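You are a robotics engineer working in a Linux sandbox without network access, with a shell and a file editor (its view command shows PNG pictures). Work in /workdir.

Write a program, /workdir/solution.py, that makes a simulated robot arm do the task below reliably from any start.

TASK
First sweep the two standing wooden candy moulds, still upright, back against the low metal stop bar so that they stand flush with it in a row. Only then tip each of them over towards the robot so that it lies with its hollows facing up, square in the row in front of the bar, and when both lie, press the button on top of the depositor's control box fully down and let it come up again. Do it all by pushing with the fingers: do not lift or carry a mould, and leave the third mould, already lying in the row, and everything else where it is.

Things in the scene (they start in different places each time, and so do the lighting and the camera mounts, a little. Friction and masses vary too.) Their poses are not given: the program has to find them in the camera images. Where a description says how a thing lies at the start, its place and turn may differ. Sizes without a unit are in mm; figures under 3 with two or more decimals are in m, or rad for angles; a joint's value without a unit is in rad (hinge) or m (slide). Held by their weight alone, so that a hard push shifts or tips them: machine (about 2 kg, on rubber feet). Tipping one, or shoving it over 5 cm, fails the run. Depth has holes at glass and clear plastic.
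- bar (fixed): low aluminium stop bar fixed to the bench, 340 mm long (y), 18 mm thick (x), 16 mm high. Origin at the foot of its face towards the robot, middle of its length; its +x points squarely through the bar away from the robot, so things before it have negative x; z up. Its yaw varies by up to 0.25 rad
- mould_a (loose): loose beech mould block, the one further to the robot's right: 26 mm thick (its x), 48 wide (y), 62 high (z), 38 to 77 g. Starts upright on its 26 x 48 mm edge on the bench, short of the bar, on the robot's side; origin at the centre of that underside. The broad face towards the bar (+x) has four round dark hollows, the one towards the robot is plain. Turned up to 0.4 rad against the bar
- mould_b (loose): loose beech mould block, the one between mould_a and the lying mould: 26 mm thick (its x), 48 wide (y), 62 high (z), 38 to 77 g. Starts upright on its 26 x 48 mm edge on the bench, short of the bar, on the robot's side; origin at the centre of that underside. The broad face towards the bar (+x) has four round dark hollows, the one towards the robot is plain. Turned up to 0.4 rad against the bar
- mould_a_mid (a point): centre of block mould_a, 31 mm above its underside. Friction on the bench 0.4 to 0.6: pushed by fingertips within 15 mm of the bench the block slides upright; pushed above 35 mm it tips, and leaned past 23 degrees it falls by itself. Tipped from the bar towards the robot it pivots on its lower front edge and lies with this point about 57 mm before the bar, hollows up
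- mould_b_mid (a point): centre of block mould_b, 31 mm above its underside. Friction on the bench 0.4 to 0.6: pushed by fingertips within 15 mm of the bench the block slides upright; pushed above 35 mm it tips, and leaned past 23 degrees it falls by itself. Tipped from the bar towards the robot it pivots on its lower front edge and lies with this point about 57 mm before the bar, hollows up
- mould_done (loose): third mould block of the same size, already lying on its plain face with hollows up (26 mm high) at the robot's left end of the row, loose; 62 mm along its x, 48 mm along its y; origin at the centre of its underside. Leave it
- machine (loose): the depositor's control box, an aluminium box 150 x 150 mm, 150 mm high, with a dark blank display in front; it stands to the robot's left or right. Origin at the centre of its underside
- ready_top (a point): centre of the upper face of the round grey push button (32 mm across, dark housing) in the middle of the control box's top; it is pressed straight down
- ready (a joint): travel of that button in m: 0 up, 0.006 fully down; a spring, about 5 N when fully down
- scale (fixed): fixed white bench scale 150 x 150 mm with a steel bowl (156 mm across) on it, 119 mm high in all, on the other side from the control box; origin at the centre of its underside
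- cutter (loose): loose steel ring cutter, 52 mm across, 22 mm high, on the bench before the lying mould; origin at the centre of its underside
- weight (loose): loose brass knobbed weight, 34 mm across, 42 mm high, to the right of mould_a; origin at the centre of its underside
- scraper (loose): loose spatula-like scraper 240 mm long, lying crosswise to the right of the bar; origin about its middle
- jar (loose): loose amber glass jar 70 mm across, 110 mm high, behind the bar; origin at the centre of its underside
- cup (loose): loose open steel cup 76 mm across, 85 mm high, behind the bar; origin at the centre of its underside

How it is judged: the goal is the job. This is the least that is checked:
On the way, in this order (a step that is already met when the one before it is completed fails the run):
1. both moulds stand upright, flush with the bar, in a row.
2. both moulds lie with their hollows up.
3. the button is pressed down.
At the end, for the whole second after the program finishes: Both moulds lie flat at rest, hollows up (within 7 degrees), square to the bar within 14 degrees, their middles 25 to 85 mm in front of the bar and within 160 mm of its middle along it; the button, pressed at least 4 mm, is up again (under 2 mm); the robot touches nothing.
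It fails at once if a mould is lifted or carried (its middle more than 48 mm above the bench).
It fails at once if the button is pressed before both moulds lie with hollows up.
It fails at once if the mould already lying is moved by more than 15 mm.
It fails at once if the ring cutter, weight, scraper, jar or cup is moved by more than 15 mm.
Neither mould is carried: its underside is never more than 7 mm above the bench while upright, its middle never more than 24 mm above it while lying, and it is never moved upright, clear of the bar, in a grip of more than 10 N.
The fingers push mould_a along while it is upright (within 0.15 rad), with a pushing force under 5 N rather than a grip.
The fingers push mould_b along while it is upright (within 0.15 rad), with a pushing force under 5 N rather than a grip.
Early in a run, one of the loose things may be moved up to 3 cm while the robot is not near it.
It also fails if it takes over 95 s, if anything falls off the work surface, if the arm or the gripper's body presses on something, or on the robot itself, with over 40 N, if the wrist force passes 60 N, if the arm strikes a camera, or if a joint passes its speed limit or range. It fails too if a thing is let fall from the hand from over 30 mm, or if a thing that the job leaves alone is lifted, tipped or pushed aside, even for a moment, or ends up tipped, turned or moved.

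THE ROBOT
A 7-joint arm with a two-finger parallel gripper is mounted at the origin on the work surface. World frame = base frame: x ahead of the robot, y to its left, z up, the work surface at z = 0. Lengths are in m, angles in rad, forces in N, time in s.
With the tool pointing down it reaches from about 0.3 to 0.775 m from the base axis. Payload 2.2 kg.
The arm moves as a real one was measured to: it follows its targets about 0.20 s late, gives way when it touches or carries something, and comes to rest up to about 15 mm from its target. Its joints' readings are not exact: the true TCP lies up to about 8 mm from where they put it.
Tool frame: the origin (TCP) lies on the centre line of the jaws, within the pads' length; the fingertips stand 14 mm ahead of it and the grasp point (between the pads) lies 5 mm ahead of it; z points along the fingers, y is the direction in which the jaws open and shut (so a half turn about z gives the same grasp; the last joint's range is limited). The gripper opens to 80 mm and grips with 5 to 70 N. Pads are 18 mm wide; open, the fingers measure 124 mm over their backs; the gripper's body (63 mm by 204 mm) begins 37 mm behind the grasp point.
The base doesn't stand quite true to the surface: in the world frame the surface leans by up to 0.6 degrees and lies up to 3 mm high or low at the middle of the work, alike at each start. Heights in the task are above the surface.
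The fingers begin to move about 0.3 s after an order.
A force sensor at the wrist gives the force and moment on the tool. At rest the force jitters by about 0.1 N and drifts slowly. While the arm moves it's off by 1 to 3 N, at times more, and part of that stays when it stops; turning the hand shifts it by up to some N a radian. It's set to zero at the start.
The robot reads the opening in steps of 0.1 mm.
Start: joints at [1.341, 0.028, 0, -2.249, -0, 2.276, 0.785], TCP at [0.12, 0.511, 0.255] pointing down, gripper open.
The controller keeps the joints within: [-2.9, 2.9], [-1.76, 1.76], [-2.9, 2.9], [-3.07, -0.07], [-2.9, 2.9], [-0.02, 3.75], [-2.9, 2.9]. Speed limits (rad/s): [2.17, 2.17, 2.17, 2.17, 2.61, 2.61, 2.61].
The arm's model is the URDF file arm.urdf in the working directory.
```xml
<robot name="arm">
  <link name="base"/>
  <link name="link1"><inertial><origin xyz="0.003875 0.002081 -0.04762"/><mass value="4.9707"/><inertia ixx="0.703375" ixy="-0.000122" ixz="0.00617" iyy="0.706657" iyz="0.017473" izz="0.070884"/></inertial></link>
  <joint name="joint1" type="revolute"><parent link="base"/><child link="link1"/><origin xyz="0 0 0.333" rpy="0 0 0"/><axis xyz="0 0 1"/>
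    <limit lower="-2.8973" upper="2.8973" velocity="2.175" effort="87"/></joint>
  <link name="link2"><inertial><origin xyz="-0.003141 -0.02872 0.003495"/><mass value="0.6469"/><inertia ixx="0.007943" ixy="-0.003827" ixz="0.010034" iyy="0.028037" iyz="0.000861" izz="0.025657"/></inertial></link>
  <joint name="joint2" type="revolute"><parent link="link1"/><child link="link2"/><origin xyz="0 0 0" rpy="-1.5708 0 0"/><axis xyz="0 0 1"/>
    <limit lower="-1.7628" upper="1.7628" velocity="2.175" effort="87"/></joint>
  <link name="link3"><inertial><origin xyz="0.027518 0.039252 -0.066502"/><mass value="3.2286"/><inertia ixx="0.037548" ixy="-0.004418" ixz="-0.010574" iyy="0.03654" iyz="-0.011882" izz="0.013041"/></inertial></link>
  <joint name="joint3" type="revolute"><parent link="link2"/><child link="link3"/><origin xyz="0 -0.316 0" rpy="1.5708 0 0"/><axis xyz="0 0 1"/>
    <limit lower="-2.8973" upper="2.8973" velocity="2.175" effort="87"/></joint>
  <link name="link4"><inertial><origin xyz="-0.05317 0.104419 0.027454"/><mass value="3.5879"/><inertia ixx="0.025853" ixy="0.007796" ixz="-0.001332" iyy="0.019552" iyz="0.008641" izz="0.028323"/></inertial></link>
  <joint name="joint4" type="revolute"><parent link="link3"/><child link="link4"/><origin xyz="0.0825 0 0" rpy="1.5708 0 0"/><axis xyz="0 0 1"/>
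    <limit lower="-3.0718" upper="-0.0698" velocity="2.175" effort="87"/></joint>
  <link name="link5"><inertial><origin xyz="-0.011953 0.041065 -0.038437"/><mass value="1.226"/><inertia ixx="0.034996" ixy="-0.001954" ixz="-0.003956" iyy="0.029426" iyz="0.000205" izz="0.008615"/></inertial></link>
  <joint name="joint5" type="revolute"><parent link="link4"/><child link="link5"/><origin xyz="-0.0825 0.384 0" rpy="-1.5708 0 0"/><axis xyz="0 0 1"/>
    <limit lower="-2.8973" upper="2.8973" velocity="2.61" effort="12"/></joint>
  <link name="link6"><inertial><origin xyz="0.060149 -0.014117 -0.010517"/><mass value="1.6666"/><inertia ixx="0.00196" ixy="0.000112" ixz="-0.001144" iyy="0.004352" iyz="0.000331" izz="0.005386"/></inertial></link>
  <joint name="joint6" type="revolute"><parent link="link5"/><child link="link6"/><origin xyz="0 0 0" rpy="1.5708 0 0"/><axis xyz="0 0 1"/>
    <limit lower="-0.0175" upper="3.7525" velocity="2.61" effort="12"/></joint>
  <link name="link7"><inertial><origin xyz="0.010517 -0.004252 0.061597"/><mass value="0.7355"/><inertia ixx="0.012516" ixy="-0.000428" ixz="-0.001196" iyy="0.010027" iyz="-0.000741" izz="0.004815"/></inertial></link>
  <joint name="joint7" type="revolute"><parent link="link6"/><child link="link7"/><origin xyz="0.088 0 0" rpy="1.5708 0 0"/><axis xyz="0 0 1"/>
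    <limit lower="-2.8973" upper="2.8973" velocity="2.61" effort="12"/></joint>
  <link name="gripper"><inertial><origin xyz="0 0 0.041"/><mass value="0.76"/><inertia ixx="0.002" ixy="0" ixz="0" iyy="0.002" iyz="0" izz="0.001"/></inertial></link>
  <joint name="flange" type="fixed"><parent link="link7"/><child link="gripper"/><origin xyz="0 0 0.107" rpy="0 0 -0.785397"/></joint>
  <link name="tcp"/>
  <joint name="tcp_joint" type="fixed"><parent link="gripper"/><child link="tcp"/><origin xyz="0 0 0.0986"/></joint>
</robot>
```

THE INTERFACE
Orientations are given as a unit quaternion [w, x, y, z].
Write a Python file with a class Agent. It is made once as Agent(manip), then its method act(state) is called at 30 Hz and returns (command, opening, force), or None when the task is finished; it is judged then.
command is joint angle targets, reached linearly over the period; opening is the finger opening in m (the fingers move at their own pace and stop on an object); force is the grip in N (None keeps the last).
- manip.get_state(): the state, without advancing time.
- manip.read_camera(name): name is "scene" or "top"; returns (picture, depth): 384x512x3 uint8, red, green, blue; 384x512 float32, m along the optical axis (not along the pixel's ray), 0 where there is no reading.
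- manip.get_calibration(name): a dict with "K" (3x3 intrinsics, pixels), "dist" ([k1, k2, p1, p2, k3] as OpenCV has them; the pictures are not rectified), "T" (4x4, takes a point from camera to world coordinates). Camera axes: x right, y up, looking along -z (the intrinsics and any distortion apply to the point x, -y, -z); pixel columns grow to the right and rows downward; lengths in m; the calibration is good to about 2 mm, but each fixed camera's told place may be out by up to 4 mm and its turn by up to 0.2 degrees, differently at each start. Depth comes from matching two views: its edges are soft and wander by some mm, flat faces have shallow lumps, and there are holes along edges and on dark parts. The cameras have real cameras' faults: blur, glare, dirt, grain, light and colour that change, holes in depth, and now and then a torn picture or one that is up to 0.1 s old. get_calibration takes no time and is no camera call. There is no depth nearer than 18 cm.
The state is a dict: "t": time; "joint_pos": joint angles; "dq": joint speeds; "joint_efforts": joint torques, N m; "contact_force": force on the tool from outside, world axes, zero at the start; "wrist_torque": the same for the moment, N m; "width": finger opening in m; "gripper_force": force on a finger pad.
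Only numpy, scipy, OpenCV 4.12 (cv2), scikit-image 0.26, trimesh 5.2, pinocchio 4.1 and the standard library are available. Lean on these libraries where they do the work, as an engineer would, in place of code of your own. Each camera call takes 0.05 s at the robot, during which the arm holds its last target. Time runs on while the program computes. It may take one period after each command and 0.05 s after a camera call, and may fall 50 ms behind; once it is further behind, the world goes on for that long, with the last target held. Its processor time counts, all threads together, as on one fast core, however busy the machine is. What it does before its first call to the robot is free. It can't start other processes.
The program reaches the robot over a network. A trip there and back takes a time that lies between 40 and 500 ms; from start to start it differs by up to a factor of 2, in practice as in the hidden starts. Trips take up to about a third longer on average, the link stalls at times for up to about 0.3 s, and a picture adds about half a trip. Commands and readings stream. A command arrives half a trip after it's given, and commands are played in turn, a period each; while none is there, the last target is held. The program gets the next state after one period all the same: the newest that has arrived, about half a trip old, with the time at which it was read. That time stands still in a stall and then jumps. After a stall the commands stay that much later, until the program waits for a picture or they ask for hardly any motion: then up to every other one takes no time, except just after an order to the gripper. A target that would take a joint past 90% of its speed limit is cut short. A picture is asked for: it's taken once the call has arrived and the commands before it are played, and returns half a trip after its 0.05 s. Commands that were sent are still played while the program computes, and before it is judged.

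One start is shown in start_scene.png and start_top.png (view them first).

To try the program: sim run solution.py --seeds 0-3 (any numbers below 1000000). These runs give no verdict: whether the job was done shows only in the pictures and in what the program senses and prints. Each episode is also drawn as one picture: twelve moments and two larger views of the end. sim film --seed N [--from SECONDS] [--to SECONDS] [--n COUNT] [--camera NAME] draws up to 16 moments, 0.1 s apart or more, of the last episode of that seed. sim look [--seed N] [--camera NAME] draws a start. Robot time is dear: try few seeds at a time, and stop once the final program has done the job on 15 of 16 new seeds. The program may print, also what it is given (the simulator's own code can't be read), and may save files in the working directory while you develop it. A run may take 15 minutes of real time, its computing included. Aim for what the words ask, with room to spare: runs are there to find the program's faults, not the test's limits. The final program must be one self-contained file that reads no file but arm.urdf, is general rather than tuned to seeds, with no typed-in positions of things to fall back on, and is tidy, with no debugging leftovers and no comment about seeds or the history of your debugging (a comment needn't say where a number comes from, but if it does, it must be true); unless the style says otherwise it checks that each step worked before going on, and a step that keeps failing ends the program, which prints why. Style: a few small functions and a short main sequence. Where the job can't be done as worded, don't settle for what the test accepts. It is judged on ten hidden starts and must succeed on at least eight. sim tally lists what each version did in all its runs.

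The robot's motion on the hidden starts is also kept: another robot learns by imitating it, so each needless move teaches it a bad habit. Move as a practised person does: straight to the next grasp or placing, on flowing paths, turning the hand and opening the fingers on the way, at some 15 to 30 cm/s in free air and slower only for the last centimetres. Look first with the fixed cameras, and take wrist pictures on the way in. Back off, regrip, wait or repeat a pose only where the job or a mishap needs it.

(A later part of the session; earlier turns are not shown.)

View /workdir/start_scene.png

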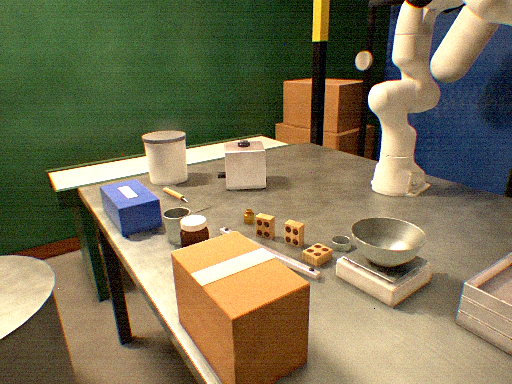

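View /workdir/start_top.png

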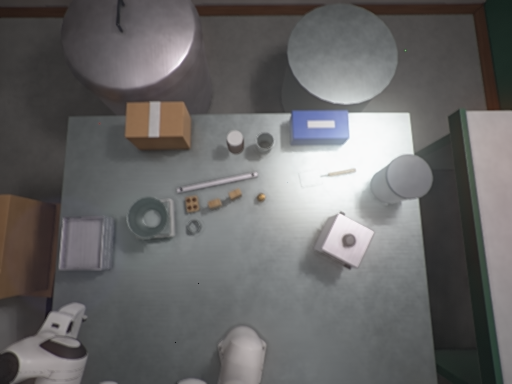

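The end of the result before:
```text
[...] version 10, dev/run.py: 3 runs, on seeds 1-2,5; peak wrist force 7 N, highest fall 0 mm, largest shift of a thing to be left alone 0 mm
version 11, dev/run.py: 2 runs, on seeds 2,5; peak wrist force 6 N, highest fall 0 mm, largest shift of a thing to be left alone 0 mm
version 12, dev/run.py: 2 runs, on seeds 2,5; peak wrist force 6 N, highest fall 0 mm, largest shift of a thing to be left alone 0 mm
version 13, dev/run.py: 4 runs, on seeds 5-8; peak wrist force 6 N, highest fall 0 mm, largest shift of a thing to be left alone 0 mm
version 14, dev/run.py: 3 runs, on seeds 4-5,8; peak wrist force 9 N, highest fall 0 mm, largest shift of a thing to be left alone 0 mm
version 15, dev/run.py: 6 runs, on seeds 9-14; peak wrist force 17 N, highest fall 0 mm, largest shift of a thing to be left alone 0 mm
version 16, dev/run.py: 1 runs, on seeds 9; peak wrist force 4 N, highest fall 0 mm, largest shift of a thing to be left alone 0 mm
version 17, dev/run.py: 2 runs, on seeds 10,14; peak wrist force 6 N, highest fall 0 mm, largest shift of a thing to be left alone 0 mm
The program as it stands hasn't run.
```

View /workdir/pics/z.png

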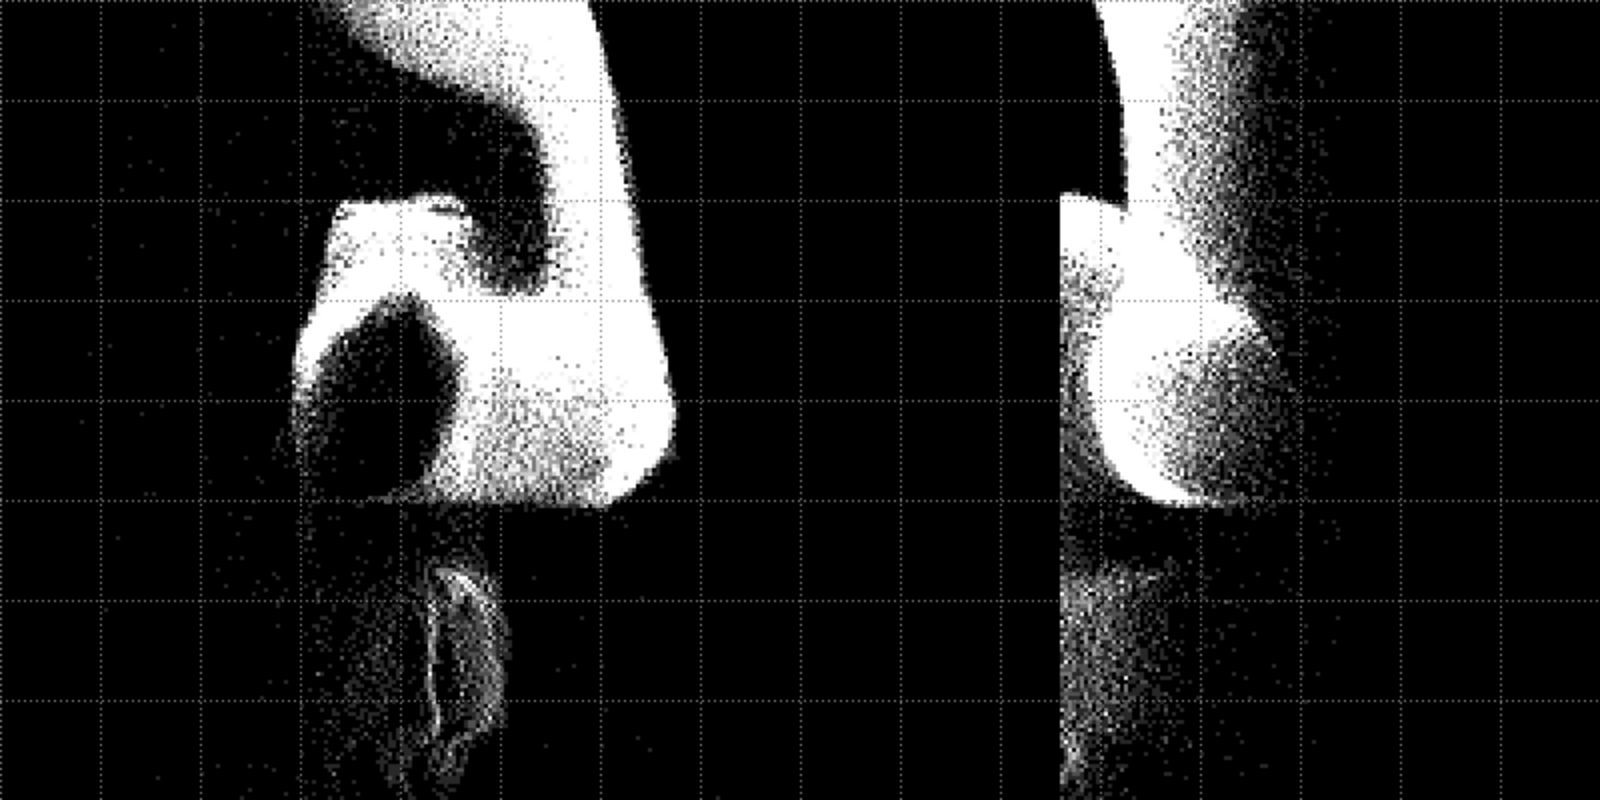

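```bash
cd /workdir && cat -n solution.py; ls dev; cat dev/tail.py
```

```bash
cd /workdir && sim tally | tail -40; cat dev/clr.py; cat dev/p2.py; cat dev/kin.py
```

```text
     1	"""Sweep two standing moulds against the bar, tip them over, then press the button.
     2	
     3	The palm is only 46 mm above the fingertips, less than a mould is high.  So the hand works
     4	lengthwise, leaning forward with its jaws open around a mould: the near pad sweeps it low
     5	down while it stands under the raised palm, and later the far pad draws its top over.
     6	
     7	Frames and moulds' places are (x, y, yaw).  A hand pose is (x, y, z, yaw, lean) of the TCP.
     8	"""
     9	from collections import deque, namedtuple
    10	
    11	import cv2
    12	import numpy as np
    13	import pinocchio as pin
    14	from skimage.feature import hessian_matrix, hessian_matrix_eigvals
    15	
    16	RATE, TRIES = 30, 3
    17	WORLD = np.zeros(3)
    18	MOULD_THICK, MOULD_WIDE, MOULD_HIGH = 0.026, 0.048, 0.062
    19	BAR_THICK, BAR_LONG, BAR_HIGH = 0.018, 0.340, 0.016
    20	BOX_SIDE, BOX_HIGH, BUTTON_HIGH, BUTTON_TRAVEL = 0.150, 0.150, 0.173, 0.006
    21	OPEN, SHUT = 0.080, 0.002
    22	# Points of the tool: the pads' tips with the jaws open and shut, and a dark slot on the wrist.
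    23	NEAR_PAD, FAR_PAD, SHUT_PADS = (np.array([0, y, 0.014]) for y in (-OPEN / 2, OPEN / 2, 0))
    24	SLOT = np.array([-0.003, 0.058, -0.1345])
    25	VIEW_LEAN, SWEEP_LEAN, TIP_LEAN = 0.20, 0.50, 0.30
    26	SWEEP_HIGH, OVER_MOULDS, OVER_BOX = 0.018, 0.082, 0.205
    27	LANE_PITCH = MOULD_WIDE + 0.018
    28	FAST, NEAR, PUSH, PRESS, CREEP = 0.28, 0.16, 0.07, 0.025, 0.007
    29	STRUCK = 14.0
    30	
    31	Leg = namedtuple("Leg", "pose speed opening", defaults=[OPEN])
    32	
    33	
    34	class Failure(Exception):
    35	    """A step that cannot be completed."""
    36	
    37	
    38	def to_world(frame, x, y):
    39	    c, s = np.cos(frame[2]), np.sin(frame[2])
    40	    return np.array([frame[0] + c * x - s * y, frame[1] + s * x + c * y])
    41	
    42	
    43	def to_frame(frame, x, y):
    44	    return to_world((0, 0, -frame[2]), x - frame[0], y - frame[1])
    45	
    46	
    47	def orientation(yaw, lean):
    48	    """Jaws along `yaw`; fingers down, leaning forward by `lean`."""
    49	    return pin.rpy.rpyToMatrix(0, -lean, yaw) @ np.array([[0, 1, 0], [1, 0, 0], [0, 0, -1.0]])
    50	
    51	
    52	def hand_pose(frame, pad, x, y, z, lean=0.0):
    53	    """The hand pose that puts `pad` at (x, y, z) in `frame`."""
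    54	    return np.r_[np.r_[to_world(frame, x, y), z] - orientation(frame[2], lean) @ pad, frame[2], lean]
    55	
    56	
    57	# ---------------------------------------------------------------- seeing
    58	
    59	class Camera:
    60	    """A fixed camera's latest view, as colour and as height above the bench."""
    61	
    62	    def __init__(self, manip, name):
    63	        self.manip, self.name, self.bench = manip, name, None
    64	        calibration = manip.get_calibration(name)
    65	        self.K, self.dist = calibration["K"], calibration["dist"]
    66	        self.R, self.origin = calibration["T"][:3, :3] * [1, -1, -1], calibration["T"][:3, 3]
    67	        pixels = np.mgrid[:384, :512][::-1].reshape(2, -1).T.astype(float)
    68	        flat = cv2.undistortPoints(pixels[:, None], self.K, self.dist).reshape(384, 512, 2)
    69	        self.rays = np.dstack([flat, np.ones((384, 512))]) @ self.R.T
    70	
    71	    def look(self, count=2):
    72	        colours, depths = zip(*(self.manip.read_camera(self.name) for _ in range(count)))
    73	        with np.errstate(invalid="ignore"):
    74	            depth = np.sum(depths, 0) / np.count_nonzero(depths, 0)
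    75	        self.points = self.rays * depth[..., None] + self.origin
    76	        if self.bench is None:
    77	            self.bench = fit_bench(self.points[::3, ::3].reshape(-1, 3))
    78	        self.colour = np.mean(colours, 0, dtype=np.float32)
    79	        self.height = np.float32(self.points @ np.r_[-self.bench[:2], 1] - self.bench[2])
    80	
    81	    def plan(self, frame, xs, ys, level):
    82	        """Colour and height resampled on a grid that lies `level` above the bench."""
    83	        def seen(x, y):
    84	            p = to_world(frame, x, y)
    85	            return (np.r_[p, np.r_[p, 1] @ self.bench + level] - self.origin) @ self.R
    86	
    87	        first = seen(xs[0], ys[0])
    88	        grid_to_ray = np.c_[seen(xs[0], ys[1]) - first, seen(xs[1], ys[0]) - first, first]
    89	        u, v = cv2.initUndistortRectifyMap(self.K, self.dist, np.linalg.inv(grid_to_ray),
    90	                                           np.eye(3), (len(ys), len(xs)), cv2.CV_32FC1)
    91	        return (cv2.remap(self.colour, u, v, cv2.INTER_LINEAR),
    92	                cv2.remap(self.height, u, v, cv2.INTER_NEAREST))
    93	
    94	
    95	def fit_bench(points):
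    96	    """The plane z = a x + b y + c through the bench within the arm's reach."""
    97	    points = points[(abs(points[:, 2]) < 0.025) & (np.hypot(points[:, 0] - 0.5, points[:, 1]) < 0.35)]
    98	    for tolerance in (0.012, 0.007, 0.006):
    99	        xy1 = np.c_[points[:, :2], np.ones(len(points))]
   100	        plane = np.linalg.lstsq(xy1, points[:, 2], rcond=None)[0]
   101	        points = points[abs(xy1 @ plane - points[:, 2]) < tolerance]
   102	    return plane
   103	
   104	
   105	def rectangle(deep, wide):
   106	    """A shape: the distance by which (x, y) lies outside it."""
   107	    return lambda x, y: np.maximum(abs(x) - deep / 2, abs(y) - wide / 2)
   108	
   109	
   110	def hollows(x, y):
   111	    return np.hypot(abs(x) - 0.015, abs(y) - 0.0115) - 0.008
   112	
   113	
   114	def button_housing(x, y):
   115	    return np.hypot(x, y) - 0.024
   116	
   117	
   118	def darkness(colour):
   119	    return -np.log(colour.mean(2) + 10)
   120	
   121	
   122	def match(score, xs, ys, shape, rim, yaws=(0.0,), allowed=True):
   123	    """The place where `shape` outscores a rim around it the most, and by how much."""
   124	    step = xs[1] - xs[0]
   125	    x, y = np.meshgrid(*(np.arange(-(len(v) // 2), len(v) // 2 + 1) * step for v in (xs, ys)), indexing="ij")
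   126	    best = (-np.inf, 0, 0, 0)
   127	    for yaw in yaws:
   128	        outside = shape(*to_frame((0, 0, yaw), x, y))
   129	        outside = outside[np.ix_(outside.min(1) < rim + step, outside.min(0) < rim + step)]
   130	        inner = np.clip(0.5 - outside / step, 0, 1)
   131	        border = np.clip(0.5 - (outside - rim) / step, 0, 1) - inner
   132	        kernel = np.float32(inner / inner.sum() - border / border.sum())
   133	        fit = allowed * cv2.filter2D(np.float32(score), -1, kernel, borderType=cv2.BORDER_CONSTANT)
   134	        i, j = np.unravel_index(fit.argmax(), fit.shape)
   135	        best = max(best, (fit[i, j], xs[i], ys[j], yaw))
   136	    return np.array(best[1:]), best[0]
   137	
   138	
   139	def find_bar(top):
   140	    """The bar's frame, from the long low ridge in the heights; None if there is none."""
   141	    frame = WORLD
   142	    for xs, ys, yaws in (
   143	            (np.arange(0.35, 0.80, 0.004), np.arange(-0.40, 0.40, 0.004), np.linspace(-0.3, 0.3, 16)),
   144	            (np.arange(-0.04, 0.04, 0.0015), np.arange(-0.22, 0.22, 0.0015), np.linspace(-0.04, 0.04, 11))):
   145	        height = top.plan(frame, xs, ys, BAR_HIGH / 2)[1]
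   146	        near_tall = cv2.dilate(np.uint8(height > 0.04), np.ones((9, 9))) > 0
   147	        ridge = np.where(near_tall, 0, np.clip(np.nan_to_num(height), -0.005, BAR_HIGH))
   148	        (x, y, yaw), fit = match(ridge, xs, ys, rectangle(BAR_THICK, BAR_LONG), 0.010, yaws)
   149	        frame = np.r_[to_world(frame, x, y), frame[2] + yaw]
   150	    return np.r_[to_world(frame, -BAR_THICK / 2, 0), frame[2]] if fit > 0.004 else None
   151	
   152	
   153	def find_standing(top, bar):
   154	    """Places of the standing moulds in the bar's frame, from left to right."""
   155	    xs, ys = np.arange(-0.23, 0.04, 0.002), np.arange(-0.22, 0.22, 0.002)
   156	    colour, height = top.plan(bar, xs, ys, 0.65 * MOULD_HIGH)
   157	    warmth = (colour[..., 0] - colour[..., 2]) / (colour.sum(2) + 30)
   158	    warmth -= np.median(warmth)
   159	    wood = warmth > max(0.25 * np.percentile(warmth, 98), 0.012)
   160	    tops = wood * np.where(np.isnan(height), 0.55, abs(height - MOULD_HIGH) < 0.014)
   161	    moulds = []
   162	    while True:
   163	        (x, y, _), fit = match(tops, xs, ys, rectangle(MOULD_THICK, MOULD_WIDE), 0.004, (-0.3, 0, 0.3))
   164	        if fit < 0.35:
   165	            return sorted(moulds, key=lambda place: -place[1])
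   166	        dx, dy = abs(xs - x) - MOULD_THICK / 2, abs(ys - y) - MOULD_WIDE / 2
   167	        tops[np.ix_(dx < 0.010, dy < 0.006)] = 0
   168	        outline = np.clip(warmth, 0, np.percentile(warmth[np.ix_(dx < -0.003, dy < -0.003)], 30))
   169	        sides = 0.8 * abs((x, y) - to_frame(bar, *top.origin[:2])) * MOULD_HIGH / top.origin[2]
   170	        near_x, near_y = dx < 0.025, dy < 0.025
   171	        moulds.append(match(outline[np.ix_(near_x, near_y)], xs[near_x], ys[near_y],
   172	                            rectangle(*sides + (MOULD_THICK, MOULD_WIDE)), 0.006, np.linspace(-0.7, 0.7, 29),
   173	                            np.hypot(xs[near_x, None] - x, ys[near_y] - y) < 0.012)[0])
   174	
   175	
   176	def find_lying(top, bar):
   177	    """Places of the moulds that lie with their hollows up, from left to right."""
   178	    xs, ys = np.arange(-0.17, 0.02, 0.002), np.arange(-0.22, 0.22, 0.002)
   179	    colour, height = top.plan(bar, xs, ys, MOULD_THICK)
   180	    level = cv2.blur(np.where(np.isnan(height), 0.7, abs(height - MOULD_THICK) < 0.010), (23, 17)) > 0.65
   181	    curvature = hessian_matrix(-darkness(colour), sigma=2.5, mode="nearest", use_gaussian_derivatives=False)
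   182	    spots = np.clip(hessian_matrix_eigvals(curvature)[1] / 0.01, 0, 1)
   183	    moulds = []
   184	    while True:
   185	        place, fit = match(spots, xs, ys, hollows, 0.005, np.linspace(-0.36, 0.36, 13), level)
   186	        if fit < 0.2:
   187	            return sorted(moulds, key=lambda place: -place[1])
   188	        moulds.append(place)
   189	        level &= (abs(xs[:, None] - place[0]) > 0.055) | (abs(ys - place[1]) > 0.046)
   190	
   191	
   192	def find_button(top):
   193	    """The button's (x, y), from the dark disc on the box's square top; None if it is hidden."""
   194	    xs, ys = np.arange(0.15, 0.72, 0.008), np.arange(-0.70, 0.70, 0.008)
   195	    height = top.plan(WORLD, xs, ys, BOX_HIGH)[1]
   196	    lid = np.where(np.isnan(height), 0.4, abs(height - BOX_HIGH - 0.005) < 0.02)
   197	    box, square = match(lid, xs, ys, rectangle(BOX_SIDE, BOX_SIDE), 0.02, np.arange(-0.8, 0.8, 0.2))
   198	    xs = np.arange(-0.064, 0.064, 0.001)
   199	    colour = top.plan(box, xs, xs, (BOX_HIGH + BUTTON_HIGH) / 2)[0]
   200	    (x, y, _), dark = match(darkness(colour), xs, xs, button_housing, 0.010, allowed=np.hypot(xs[:, None], xs) < 0.025)
   201	    return to_world(box, x, y) if square > 0.45 and dark > 0.08 else None
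   202	
   203	
   204	def find_slot(top, expected, yaw):
   205	    """How far the wrist's slot is seen from where it is expected; None if it is not seen."""
   206	    frame, xs = np.r_[expected[:2], yaw], np.arange(-0.035, 0.035, 0.001)
   207	    colour, height = top.plan(frame, xs, xs, expected[2])
   208	    (x, y, _), dark = match(darkness(colour), xs, xs, rectangle(0.006, 0.018), 0.005,
   209	                            allowed=np.hypot(xs[:, None], xs) < 0.017)
   210	    rise = height[rectangle(0.018, 0.030)(xs[:, None] - x - 0.005, xs - y) < 0] - expected[2]
   211	    rise = rise[abs(rise) < 0.016]
   212	    rise = np.median(rise) if len(rise) > 100 else 0.0
   213	    beyond_noise = rise - np.clip(rise, -0.004, 0.004)
   214	    return np.r_[to_world((0, 0, yaw), x, y), beyond_noise] if dark > 0.04 else None
   215	
   216	
   217	# ---------------------------------------------------------------- moving
   218	
   219	class Arm:
   220	    """Follows rounded paths closely by making up for the joints' compliance and friction."""
   221	
   222	    # The arm's impedance (per joint, and at the flange) and its losses, fitted to logged motion.
   223	    STIFFNESS, FLANGE_STIFFNESS = np.diag([39, 30, 50, 25, 34, 25, 10]), np.diag([400] * 3 + [15] * 3)
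   224	    DAMPING, FLANGE_DAMPING = np.diag([5.4, 7.2, 6.5, 5.9, 3.5, 2.6, 1.2]), np.diag([35] * 3 + [2] * 3)
   225	    ROTOR_INERTIA = np.array([0.26, 0.20, 0.14, 0.15, 0.10, 0.04, 0.04])
   226	    FRICTION = np.array([0.74, 0.42, 0.60, 0.74, 0.86, 0.55, 0.39])
   227	    FRICTION_PER_LOAD = np.array([0, 0.018, 0, 0.006, 0, 0, 0])
   228	    BIAS, BIAS_PER_LOAD = np.array([0.33, -0.21, 0.24, 0.48, 0, 0, 0]), 0.021
   229	    # Weights of the position, the orientation, joints 3 and 5 staying near zero, and joint 3 staying put.
   230	    WEIGHT = np.array([100, 100, 100, 1, 1, 4, 0.3, 0.6, 1.2])
   231	
   232	    def __init__(self):
   233	        self.model = pin.buildModelFromUrdf("arm.urdf")
   234	        self.data = self.model.createData()
   235	        self.tcp, self.flange = self.model.getFrameId("tcp"), self.model.getFrameId("gripper")
   236	        self.state, self.opening = None, OPEN
   237	        self.offset = np.zeros(3)  # where the camera sees the hand, less where the joints put it
   238	        self.sense, self.trim = np.zeros(7), np.zeros(7)
   239	
   240	    def start(self):
   241	        self.q = np.array(self.state["joint_pos"])
   242	        self.recent = deque([self.q] * 2, maxlen=18)
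   243	        placed = self.placement(self.q)
   244	        self.pose = np.r_[placed.translation, np.arctan2(*placed.rotation[1::-1, 1]), 0]
   245	
   246	    def placement(self, q):
   247	        pin.framesForwardKinematics(self.model, self.data, q)
   248	        return self.data.oMf[self.tcp].copy()
   249	
   250	    def jacobian(self, q, frame):
   251	        return pin.computeFrameJacobian(self.model, self.data, q, frame, pin.LOCAL_WORLD_ALIGNED)
   252	
   253	    def locate(self, point):
   254	        """Where a point of the tool is now."""
   255	        return self.placement(np.array(self.state["joint_pos"])).act(point) + self.offset
   256	
   257	    def correct(self, error):
   258	        self.offset = self.offset + error
   259	        self.pose = self.pose + np.r_[error, 0, 0]
   260	
   261	    def solve(self, pose):
   262	        """Joint angles for `pose`; near the wrist's singularity the hand may roll a little about the near pad."""
   263	        q, rotation = self.q, orientation(*pose[3:])
   264	        for _ in range(3):
   265	            placed = self.placement(q)
   266	            error = np.r_[pose[:3] + rotation @ NEAR_PAD - self.offset - placed.act(NEAR_PAD),
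   267	                          pin.log3(rotation @ placed.rotation.T), -q[[2, 4]], self.q[2] - q[2]]
   268	            J = np.vstack([self.jacobian(q, self.tcp), np.eye(7)[[2, 4, 2]]])
   269	            q = q + np.linalg.lstsq(self.WEIGHT[:, None] * J, self.WEIGHT * error, rcond=None)[0]
< truncated lines 270-280 >
...a, q).copy()
   281	        torque = (pin.rnea(self.model, self.data, q, speed, acceleration) - load + self.ROTOR_INERTIA * acceleration
   282	                  + (self.DAMPING + J.T @ self.FLANGE_DAMPING @ J) @ speed
   283	                  + (self.FRICTION + self.FRICTION_PER_LOAD * abs(load)) * self.sense
   284	                  + self.BIAS + self.BIAS_PER_LOAD * load)
   285	        target = q + np.linalg.solve(self.STIFFNESS + J.T @ self.FLANGE_STIFFNESS @ J, torque) + self.trim
   286	        return np.clip(target, self.model.lowerPositionLimit + 0.03, self.model.upperPositionLimit - 0.03)
   287	
   288	    def off_path(self):
   289	        """Joint error to the nearest point of the recent path, whatever the link's delay is."""
   290	        errors = np.array(self.recent) - self.state["joint_pos"]
   291	        return np.clip(errors[np.argmin((errors[:, :4] ** 2).sum(1))], -0.015, 0.015)
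   292	
   293	    def move(self, *legs, until=None):
   294	        """Run through straight legs with rounded corners; True if `until()` cut it short."""
   295	        ends, speeds, openings = zip(*(Leg(*leg) for leg in legs))
   296	        poses = np.array([self.pose, *ends])
   297	        ticks = np.r_[0, np.cumsum(np.linalg.norm(np.diff(poses, axis=0) * [1, 1, 1, 0.2, 0.2], axis=1) / speeds)] * RATE
   298	        window = np.hanning(17)[1:-1]
   299	        times = np.arange(2 - len(window), ticks[-1] + len(window) + 1)
   300	        path = [np.convolve(np.interp(times, ticks, axis), window / window.sum(), "valid") for axis in poses.T]
   301	        for tick, pose in enumerate(np.transpose(path)):
   302	            self.opening = openings[np.searchsorted(ticks[1:-1], tick - len(window) / 2)]
   303	            yield self.command(pose)
   304	            if until and until():
   305	                self.relax()
   306	                return True
   307	        return False
   308	
   309	    def relax(self):
   310	        """Take the hand's present place as its target, so that it stops pressing."""
   311	        self.pose = np.r_[self.locate(NEAR_PAD) - orientation(*self.pose[3:]) @ NEAR_PAD, self.pose[3:]]
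   312	        self.q, self.sense = self.solve(self.pose), np.zeros(7)
   313	        self.recent.extend([self.q] * 2)
   314	
   315	    def blocked(self, direction, newtons, watching):
   316	        """A test that the hand is halted along `direction` by `newtons` while `watching()`, or has struck something."""
   317	        free = deque(maxlen=12)
   318	
   319	        def test():
   320	            force = np.array(self.state["contact_force"])
   321	            speed = direction @ self.jacobian(np.array(self.state["joint_pos"]), self.tcp)[:3] @ self.state["dq"]
   322	            if free and speed < CREEP / 2 and watching():
   323	                return np.median(free) - force @ direction > newtons
   324	            free.append(force @ direction)
   325	            return np.linalg.norm(force) > STRUCK
   326	        return test
   327	
   328	
   329	# ---------------------------------------------------------------- the job
   330	
   331	def squared_y(mould):
   332	    """Where a turned mould ends up sideways once it has swung square against the pad."""
   333	    return mould[1] - 0.015 * np.sin(mould[2])
   334	
   335	
   336	def choose_lanes(standing, lying):
   337	    """For each standing mould, the nearest y that leaves it room to fall beside the others."""
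   338	    taken, lanes = [place[1] for place in lying], []
   339	    for mould in standing:
   340	        lanes.append(min([squared_y(mould)] + [y - LANE_PITCH for y in taken if y > mould[1]]))
   341	        taken.append(lanes[-1])
   342	    return lanes
   343	
   344	
   345	def is_flush(mould):
   346	    return mould[0] > -MOULD_THICK / 2 - 0.004 and abs(mould[2]) < 0.12
   347	
   348	
   349	def is_in_row(mould):
   350	    return -0.085 < mould[0] < -0.025 and abs(mould[1]) < 0.160 and abs(mould[2]) < 0.25
   351	
   352	
   353	class Agent:
   354	    def __init__(self, manip):
   355	        cv2.setNumThreads(1)
   356	        self.arm, self.top = Arm(), Camera(manip, "top")
   357	        self.steps = self.job()
   358	
   359	    def act(self, state):
   360	        self.arm.state = state
   361	        try:
   362	            return next(self.steps), self.arm.opening, 10.0
   363	        except StopIteration:
   364	            return None
   365	        except Failure as failure:
   366	            print("Stopped:", failure)
   367	            return None
   368	
   369	    def job(self):
   370	        self.arm.start()
   371	        self.survey()
   372	        lanes, lead_in = yield from self.line_up()
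   373	        yield from self.lay_down(lanes, lead_in)
   374	        yield from self.press_button()
   375	
   376	    def survey(self):
   377	        for _ in range(TRIES):
   378	            self.top.look()
   379	            self.bar, self.button = find_bar(self.top), find_button(self.top)
   380	            if self.bar is not None and self.button is not None:
   381	                self.standing, self.lying = find_standing(self.top, self.bar), find_lying(self.top, self.bar)
   382	                if len(self.standing) == 2 and len(self.lying) == 1:
   383	                    return
   384	        raise Failure("could not find the bar, the button and the three moulds")
   385	
   386	    def view_row(self, lead_in):
   387	        """Pause behind and beside the moulds to see them afresh, together with the wrist."""
   388	        arm, top, (x, y, _) = self.arm, self.top, self.standing[0]
   389	        view = hand_pose(self.bar, NEAR_PAD, x - 0.06, y + 0.085, OVER_BOX, VIEW_LEAN)
   390	        yield from arm.move(*lead_in, (view, FAST))
   391	        for _ in range(TRIES):
   392	            top.look()
   393	            yield arm.command(arm.pose)
   394	            error = find_slot(top, arm.locate(SLOT), view[3])
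   395	            standing, lying = find_standing(top, self.bar), find_lying(top, self.bar)
   396	            if error is not None and len(standing) == len(self.standing):
   397	                arm.correct(error)
   398	                self.standing = standing
   399	                if len(lying) == len(self.lying):
   400	                    self.lying = lying
   401	                return
   402	        raise Failure("could not see both the wrist and the moulds that should be standing")
   403	
   404	    def near_pad(self):
   405	        """Where the near pad's tip is, in the bar's frame."""
   406	        x, y, z = self.arm.locate(NEAR_PAD)
   407	        return np.r_[to_frame(self.bar, x, y), z]
   408	
   409	    def sweep_pose(self, x, y, z=SWEEP_HIGH):
   410	        return hand_pose(self.bar, NEAR_PAD, x, y, z, SWEEP_LEAN)
   411	
   412	    def sweep(self, mould, lane, lead_in):
   413	        """Push a standing mould up to the bar at y = `lane`; True if it was felt to arrive flush."""
   414	        arm, (x, y, yaw), flush_x = self.arm, mould, -MOULD_THICK
   415	        travel = max(-MOULD_THICK / 2 - x, 0.01)
   416	        slope = np.clip((lane - squared_y(mould)) / travel, -0.35, 0.35)
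   417	        behind = MOULD_THICK / 2 + 0.018 + 0.010 * abs(yaw)
   418	        start, end_y = (x - behind, y - slope * behind), y + slope * travel
   419	
   420	        def arrived():
   421	            return np.all(abs(self.near_pad() - (flush_x, end_y, SWEEP_HIGH)) < 0.007)
   422	
   423	        halted = yield from arm.move(
   424	            *lead_in, (self.sweep_pose(*start, OVER_MOULDS), FAST), (self.sweep_pose(*start), NEAR),
   425	            (self.sweep_pose(flush_x - 0.0055, end_y), PUSH), (self.sweep_pose(flush_x + 0.016, end_y), CREEP),
   426	            until=arm.blocked(np.array([np.cos(self.bar[2]), np.sin(self.bar[2]), 0]), 1.5, arrived))
   427	        return halted and arrived()
   428	
   429	    def let_go(self, high):
   430	        """Legs that leave a swept mould without dragging it and rise to `high`."""
   431	        x, y, z = self.near_pad()
   432	        return [(self.sweep_pose(x - 0.014, y, z + 0.003), NEAR), (self.sweep_pose(x - 0.020, y, high), FAST)]
   433	
   434	    def line_up(self):
   435	        """Sweep every standing mould flush with the bar, looking again if one does not feel right."""
   436	        lead_in = []
   437	        for _ in range(TRIES):
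   438	            yield from self.view_row(lead_in)
   439	            lanes, lead_in = choose_lanes(self.standing, self.lying), []
   440	            for mould, lane in zip(self.standing, lanes):
   441	                if is_flush(mould):
   442	                    continue
   443	                if not (yield from self.sweep(mould, lane, lead_in)):
   444	                    lead_in = self.let_go(OVER_BOX)
   445	                    break
   446	                lead_in = self.let_go(OVER_MOULDS)
   447	            else:
   448	                return lanes, lead_in
   449	        raise Failure("the moulds would not stand flush with the bar")
   450	
   451	    def pull_over(self, lanes):
   452	        """Legs that draw each flush mould's top along its arc until it falls, from right to left."""
   453	        return [(hand_pose(self.bar, FAR_PAD, x, lane, z, TIP_LEAN), speed) for lane in lanes[::-1]
   454	                for x, z, speed in ((0.016, OVER_MOULDS, FAST), (0.016, 0.042, NEAR),
   455	                                    (-0.032, 0.058, PUSH), (-0.038, OVER_MOULDS, NEAR))]
   456	
   457	    def lay_down(self, lanes, lead_in):
   458	        """Tip the flush moulds over, and check the row on arriving above the button."""
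   459	        for attempt in range(TRIES):
   460	            if attempt:
   461	                lanes, lead_in = yield from self.line_up()
   462	            legs = self.pull_over(lanes)
   463	            above = hand_pose(WORLD, SHUT_PADS, *self.button, OVER_BOX)
   464	            rise = 0.8 * legs[-1][0] + 0.2 * above
   465	            rise[2] = OVER_BOX - 0.02
   466	            yield from self.arm.move(*lead_in, *legs, (rise, FAST, SHUT), (above, FAST, SHUT))
   467	            if self.row_is_laid():
   468	                return
   469	        raise Failure("the moulds would not tip over")
   470	
   471	    def row_is_laid(self):
   472	        """True if the row is complete, False if a mould still stands."""
   473	        for _ in range(TRIES):
   474	            self.top.look()
   475	            self.standing, self.lying = find_standing(self.top, self.bar), find_lying(self.top, self.bar)
   476	            if len(self.standing) + len(self.lying) == 3 and all(map(is_in_row, self.lying[1:])):
   477	                return not self.standing
   478	        raise Failure("a mould has fallen out of the row, or not with its hollows up")
   479	
   480	    def press_button(self):
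   481	        """Press until the button's stop is felt at the right height, and let it up again."""
   482	        arm = self.arm
   483	        for attempt in range(TRIES):
   484	            if attempt:
   485	                yield from arm.move((hand_pose(self.bar, SHUT_PADS, -0.10, 0, OVER_BOX), FAST, SHUT))
   486	                self.top.look()
   487	                if (button := find_button(self.top)) is not None:
   488	                    self.button = button
   489	            above = hand_pose(WORLD, SHUT_PADS, *self.button, OVER_BOX)
   490	            halted = yield from arm.move(
   491	                (above, FAST, SHUT), (hand_pose(WORLD, SHUT_PADS, *self.button, BUTTON_HIGH + 0.006), NEAR, SHUT),
   492	                (hand_pose(WORLD, SHUT_PADS, *self.button, BUTTON_HIGH - 0.045), PRESS, SHUT),
   493	                until=arm.blocked(np.array([0, 0, -1]), 8, lambda: arm.locate(SHUT_PADS)[2] < BUTTON_HIGH + 0.008))
   494	            depth = BUTTON_HIGH - arm.locate(SHUT_PADS)[2]
   495	            yield from arm.move((above, NEAR, SHUT))
   496	            if halted and abs(depth - BUTTON_TRAVEL) < 0.006:
   497	                return
   498	        raise Failure("the button did not go down to its stop")
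a1.py
a2.py
a3.py
a4.py
clr.py
dyn.py
dyn2.py
dyn3.py
exp1.py
frc.py
grab.py
hub.py
idle.py
kin.py
kin2.py
lv.py
mk.py
mont.py
nudge.py
nudge2.py
ov.py
p1.py
p2.py
per.py
run.py
sc.py
show.py
sl.py
tail.py
trk.py
util.py
v_lean.py
v_two.py
z.py

import pickle as _p, time as _t
np.set_printoptions(precision=4,suppress=True,linewidth=200)
class _M:
    def __init__(s,m,a):s.m=m;s.a=a
    def get_calibration(s,n):return s.m.get_calibration(n)
    def get_state(s):return s.m.get_state()
    def read_camera(s,n):
        r=s.m.read_camera(n);s.a.pics.append((n,r,s.m.get_state(),len(s.a.log)));return r
_A=Agent
ONLY=False;SHIFT=0;TOUCH=False;PICS=False
class Agent(_A):
    def __init__(s,m):
        s.log=[];s.pics=[];s.m=_M(m,s);super().__init__(s.m)
    def view_row(s,l):
        old=getattr(s,'standing');yield from super().view_row(l)
        print('view t=%.1f'%s.arm.state['t'],'offset',s.arm.offset*1e3,'standing',*s.standing,'moved',[round(1e3*np.linalg.norm((a-b)[:2])) for a,b in zip(old,s.standing)],'lying',*s.lying)
    def sweep(s,m,lane,*a):
        sh=SHIFT*np.sign(m[2] or 1);r=yield from super().sweep(m+[0,sh,0],lane+sh,*a)
        if ONLY:print('  shift',sh,r);r=True
        print('sweep lane %.3f'%lane,r,'stop err %.1f'%(1e3*(s.near_pad()[0]+.026)),'t=%.1f'%s.arm.state['t'])
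        if PICS:s.m.read_camera('scene')
        return r
    def row_is_laid(s):
        try:return super().row_is_laid()
        finally:print('row',s.standing,*s.lying)
    def job(s):
        if ONLY:
            s.arm.start();s.survey();lanes,l=yield from s.line_up();yield from s.arm.move(*l,(s.sweep_pose(-.2,0,.12),FAST));s.top.look();print('after',*find_standing(s.top,s.bar));return
        yield from super().job()
        z=[s.arm.placement(l[1]['joint_pos']).act(SHUT_PADS)[2]+s.arm.offset[2] for l in s.log[-120:]]
        print('DONE t=%.1f'%s.arm.state['t'],'lowest %.1f'%(min(z)*1e3))
        if TOUCH:
            a=s.arm;P=lambda z:hand_pose(s.bar,SHUT_PADS,-.16,-.02,z)
            yield from a.move((P(.2),FAST),(P(.04),FAST),(P(.008),.05),(P(-.02),.01),until=a.blocked(np.array([0,0,-1]),2.5,lambda:a.locate(SHUT_PADS)[2]<.012))
            print('bench at %.1f, uncorrected %.1f'%(a.locate(SHUT_PADS)[2]*1e3,(a.locate(SHUT_PADS)[2]-a.offset[2])*1e3))
    def act(s,st):
        try:r=super().act(st)
        except Exception:
            import traceback;print(traceback.format_exc());r=None
        if r is None:
            s.m.read_camera('scene');s.m.read_camera('top')
            f='/workdir/data/r%d.pkl'%(_t.time_ns()//1000%10**11);print(f)
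            _p.dump(dict(log=s.log,pics=s.pics,offset=s.arm.offset,bar=s.bar,cal={c:s.m.get_calibration(c) for c in('scene','top')}),open(f,'wb'))
        else:s.log.append((r[0].copy(),st,s.arm.q.copy(),s.arm.pose.copy(),s.arm.trim.copy()))
        return r
```

```text
versions 1-5: 23 runs
version 6, dev/run.py: 2 runs, on seeds 0-1; peak wrist force 18 N, highest fall 0 mm, largest shift of a thing to be left alone 0 mm
version 7, dev/run.py: 2 runs, on seeds 0-1; peak wrist force 14 N, highest fall 1 mm, largest shift of a thing to be left alone 0 mm
version 8, dev/run.py: 3 runs, on seeds 0-2; peak wrist force 45 N, highest fall 4 mm, largest shift of a thing to be left alone 0 mm
version 9, dev/run.py: 6 runs, on seeds 0-5; peak wrist force 20 N, highest fall 0 mm, largest shift of a thing to be left alone 0 mm
version 10, dev/run.py: 3 runs, on seeds 1-2,5; peak wrist force 7 N, highest fall 0 mm, largest shift of a thing to be left alone 0 mm
version 11, dev/run.py: 2 runs, on seeds 2,5; peak wrist force 6 N, highest fall 0 mm, largest shift of a thing to be left alone 0 mm
version 12, dev/run.py: 2 runs, on seeds 2,5; peak wrist force 6 N, highest fall 0 mm, largest shift of a thing to be left alone 0 mm
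version 13, dev/run.py: 4 runs, on seeds 5-8; peak wrist force 6 N, highest fall 0 mm, largest shift of a thing to be left alone 0 mm
version 14, dev/run.py: 3 runs, on seeds 4-5,8; peak wrist force 9 N, highest fall 0 mm, largest shift of a thing to be left alone 0 mm
version 15, dev/run.py: 6 runs, on seeds 9-14; peak wrist force 17 N, highest fall 0 mm, largest shift of a thing to be left alone 0 mm
version 16, dev/run.py: 1 runs, on seeds 9; peak wrist force 4 N, highest fall 0 mm, largest shift of a thing to be left alone 0 mm
version 17, dev/run.py: 2 runs, on seeds 10,14; peak wrist force 6 N, highest fall 0 mm, largest shift of a thing to be left alone 0 mm
The program as it stands hasn't run.
from p2 import *
ims=[]
for s,d in enumerate(starts()):
    c=Camera(Fake(d),'top');c.look(3);bar=find_bar(c);m=find_moulds(c,bar,True)
    ok=(c.height>.066)&(c.height<.22);ok=cv2.erode(ok.astype(np.uint8),np.ones((2,2)))>0
    p=c.points[ok];p=np.c_[to_world((0,0,-bar[2]),*(p[:,:2]-bar[:2]).T).T,c.height[ok]]
    for k in m:p=p[np.hypot(p[:,0]-k[0],p[:,1]-k[1])>.045]
    o=[]
    for k in m:
        dx=np.maximum(np.maximum(k[0]-.04-.03-p[:,0],p[:,0]-.05),0);dy=np.maximum(abs(p[:,1]-k[1])-.104,0);D=np.hypot(dx,dy);i=D.argmin();o+=[round(D[i]*1e3),p[i]]
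    b=find_button(c);print(s,*o,'| button',to_world((0,0,-bar[2]),*(b-bar[:2])),b)
from util import *
import sys,glob;sys.path.insert(0,'/workdir')
import solution as S
from solution import *
import time
cv2.setNumThreads(1)
np.set_printoptions(precision=3,suppress=True,linewidth=220)
class Fake:
    def __init__(s,d):s.d=d;s.i=-1
    def get_calibration(s,n):return s.d['cal'][n]
    def read_camera(s,n):s.i+=1;return s.d[n][s.i%len(s.d[n])]
def starts(): return [load(s) for s in range(12)]+[pickle.load(open(f,'rb')) for f in sorted(glob.glob('data/i*.pkl'))]
FITS=[];_m=S.match
def spy(*a,**k):
    r=_m(*a,**k);FITS.append(r[1]);return r
S.match=spy
def fits():
    r=np.array(FITS);FITS.clear();return r
def draw(c,bar,m,l):
    xs, ys = np.arange(-0.23, 0.04, 0.001), np.arange(-0.22, 0.22, 0.001)
    im=c.plan(bar,xs,ys,.025)[0][...,::-1].astype(np.uint8).copy()
    for p,sz in zip(m+l+[(0.009,0,0)],[(26,48)]*len(m)+[(62,48)]*len(l)+[(18,340)]):
        pts=np.array([to_world(p,a*sz[0]/2e3,b*sz[1]/2e3) for a,b in[(1,1),(1,-1),(-1,-1),(-1,1)]])
        cv2.polylines(im,[((pts-[-.23,-.22])*1000)[:,::-1].round().astype(np.int32)],True,(255,0,0) if sz[0]==62 else (0,0,255))
    return im[::-1,::-1]
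if __name__=='__main__':
  ims=[]
  for s,d in enumerate(starts()):
    c=Camera(Fake(d),'top')
    t=time.time();c.look(2);bar=find_bar(c);f0=fits()[-1:]*100;m=find_standing(c,bar);f1=fits()[::2];l=find_lying(c,bar);f2=fits();b=find_button(c);t=time.time()-t
    print(s,f0,*m,f1,'|',*l,f2,b,fits(),'%.2f'%t)
    ims.append(draw(c,bar,m,l))
  for f in glob.glob('data/old/r*.pkl'):
    d=pickle.load(open(f,'rb'));P=[p[1] for p in d['pics'] if p[0]=='top'];c=Camera(Fake(dict(cal=d['cal'],top=P[:2]+P[-2:])),'top');c.look();bar=find_bar(c);c.look();fits()
    m=find_standing(c,bar);f1=fits()[::2];l=find_lying(c,bar);print(m,f1,l,fits());ims.append(draw(c,bar,m,l))
  cv2.imwrite('pics/z.png',np.vstack([np.hstack(ims[4*i:4*i+4]) for i in range(6)]))
from p2 import *
import itertools
S.Arm.off_path=lambda s:np.zeros(7)
S.find_slot=lambda *a:np.zeros(3)
d=load(0)
for bx,by,yaw in itertools.product((.575,.71),(-.125,.14),(-.25,.25)):
    a=S.Agent(Fake(d));bar=np.array([bx,by,yaw]);st=[np.array([-.14,.06,-.4]),np.array([-.14,-.1,.4])];ly=[np.array([-.057,.125,0])]
    S.find_bar=lambda t:bar;S.find_standing=lambda *a:st;S.find_lying=lambda *a:ly;S.find_button=lambda t:np.array([.38,.35 if by>0 else -.47]);a.row_is_laid=lambda:True
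    def blocked(dr,n,w):return lambda:(a.near_pad()[0]>-.026 and w()) if dr[2]==0 else a.arm.locate(SHUT_PADS)[2]<.167
    a.arm.blocked=blocked
    q=np.array([1.341,.028,0,-2.249,0,2.276,.785]);Q=[];C=[];E=[]
    while (r:=a.act(dict(t=0,joint_pos=q,contact_force=np.zeros(3),dq=np.zeros(7),width=.08))) is not None:
        q=a.arm.q;Q.append(q);C.append(r[0]);P=a.arm.placement(q);e=P.act(NEAR_PAD)-a.arm.pose[:3]-orientation(*a.arm.pose[3:])@NEAR_PAD
        E.append(np.r_[np.linalg.norm(pin.log3(P.rotation@orientation(*a.arm.pose[3:]).T)),abs(to_world((0,0,-yaw),*e[:2]))*1e3,abs(e[2])*1e3]*(P.act(NEAR_PAD)[2]<.02))
    Q=np.array(Q);print(bar,len(Q)//30,Q.min(0)[[3]],Q.max(0)[[3,5]],abs(np.diff(C,axis=0)).max(0)*30,np.max(E,0))
```

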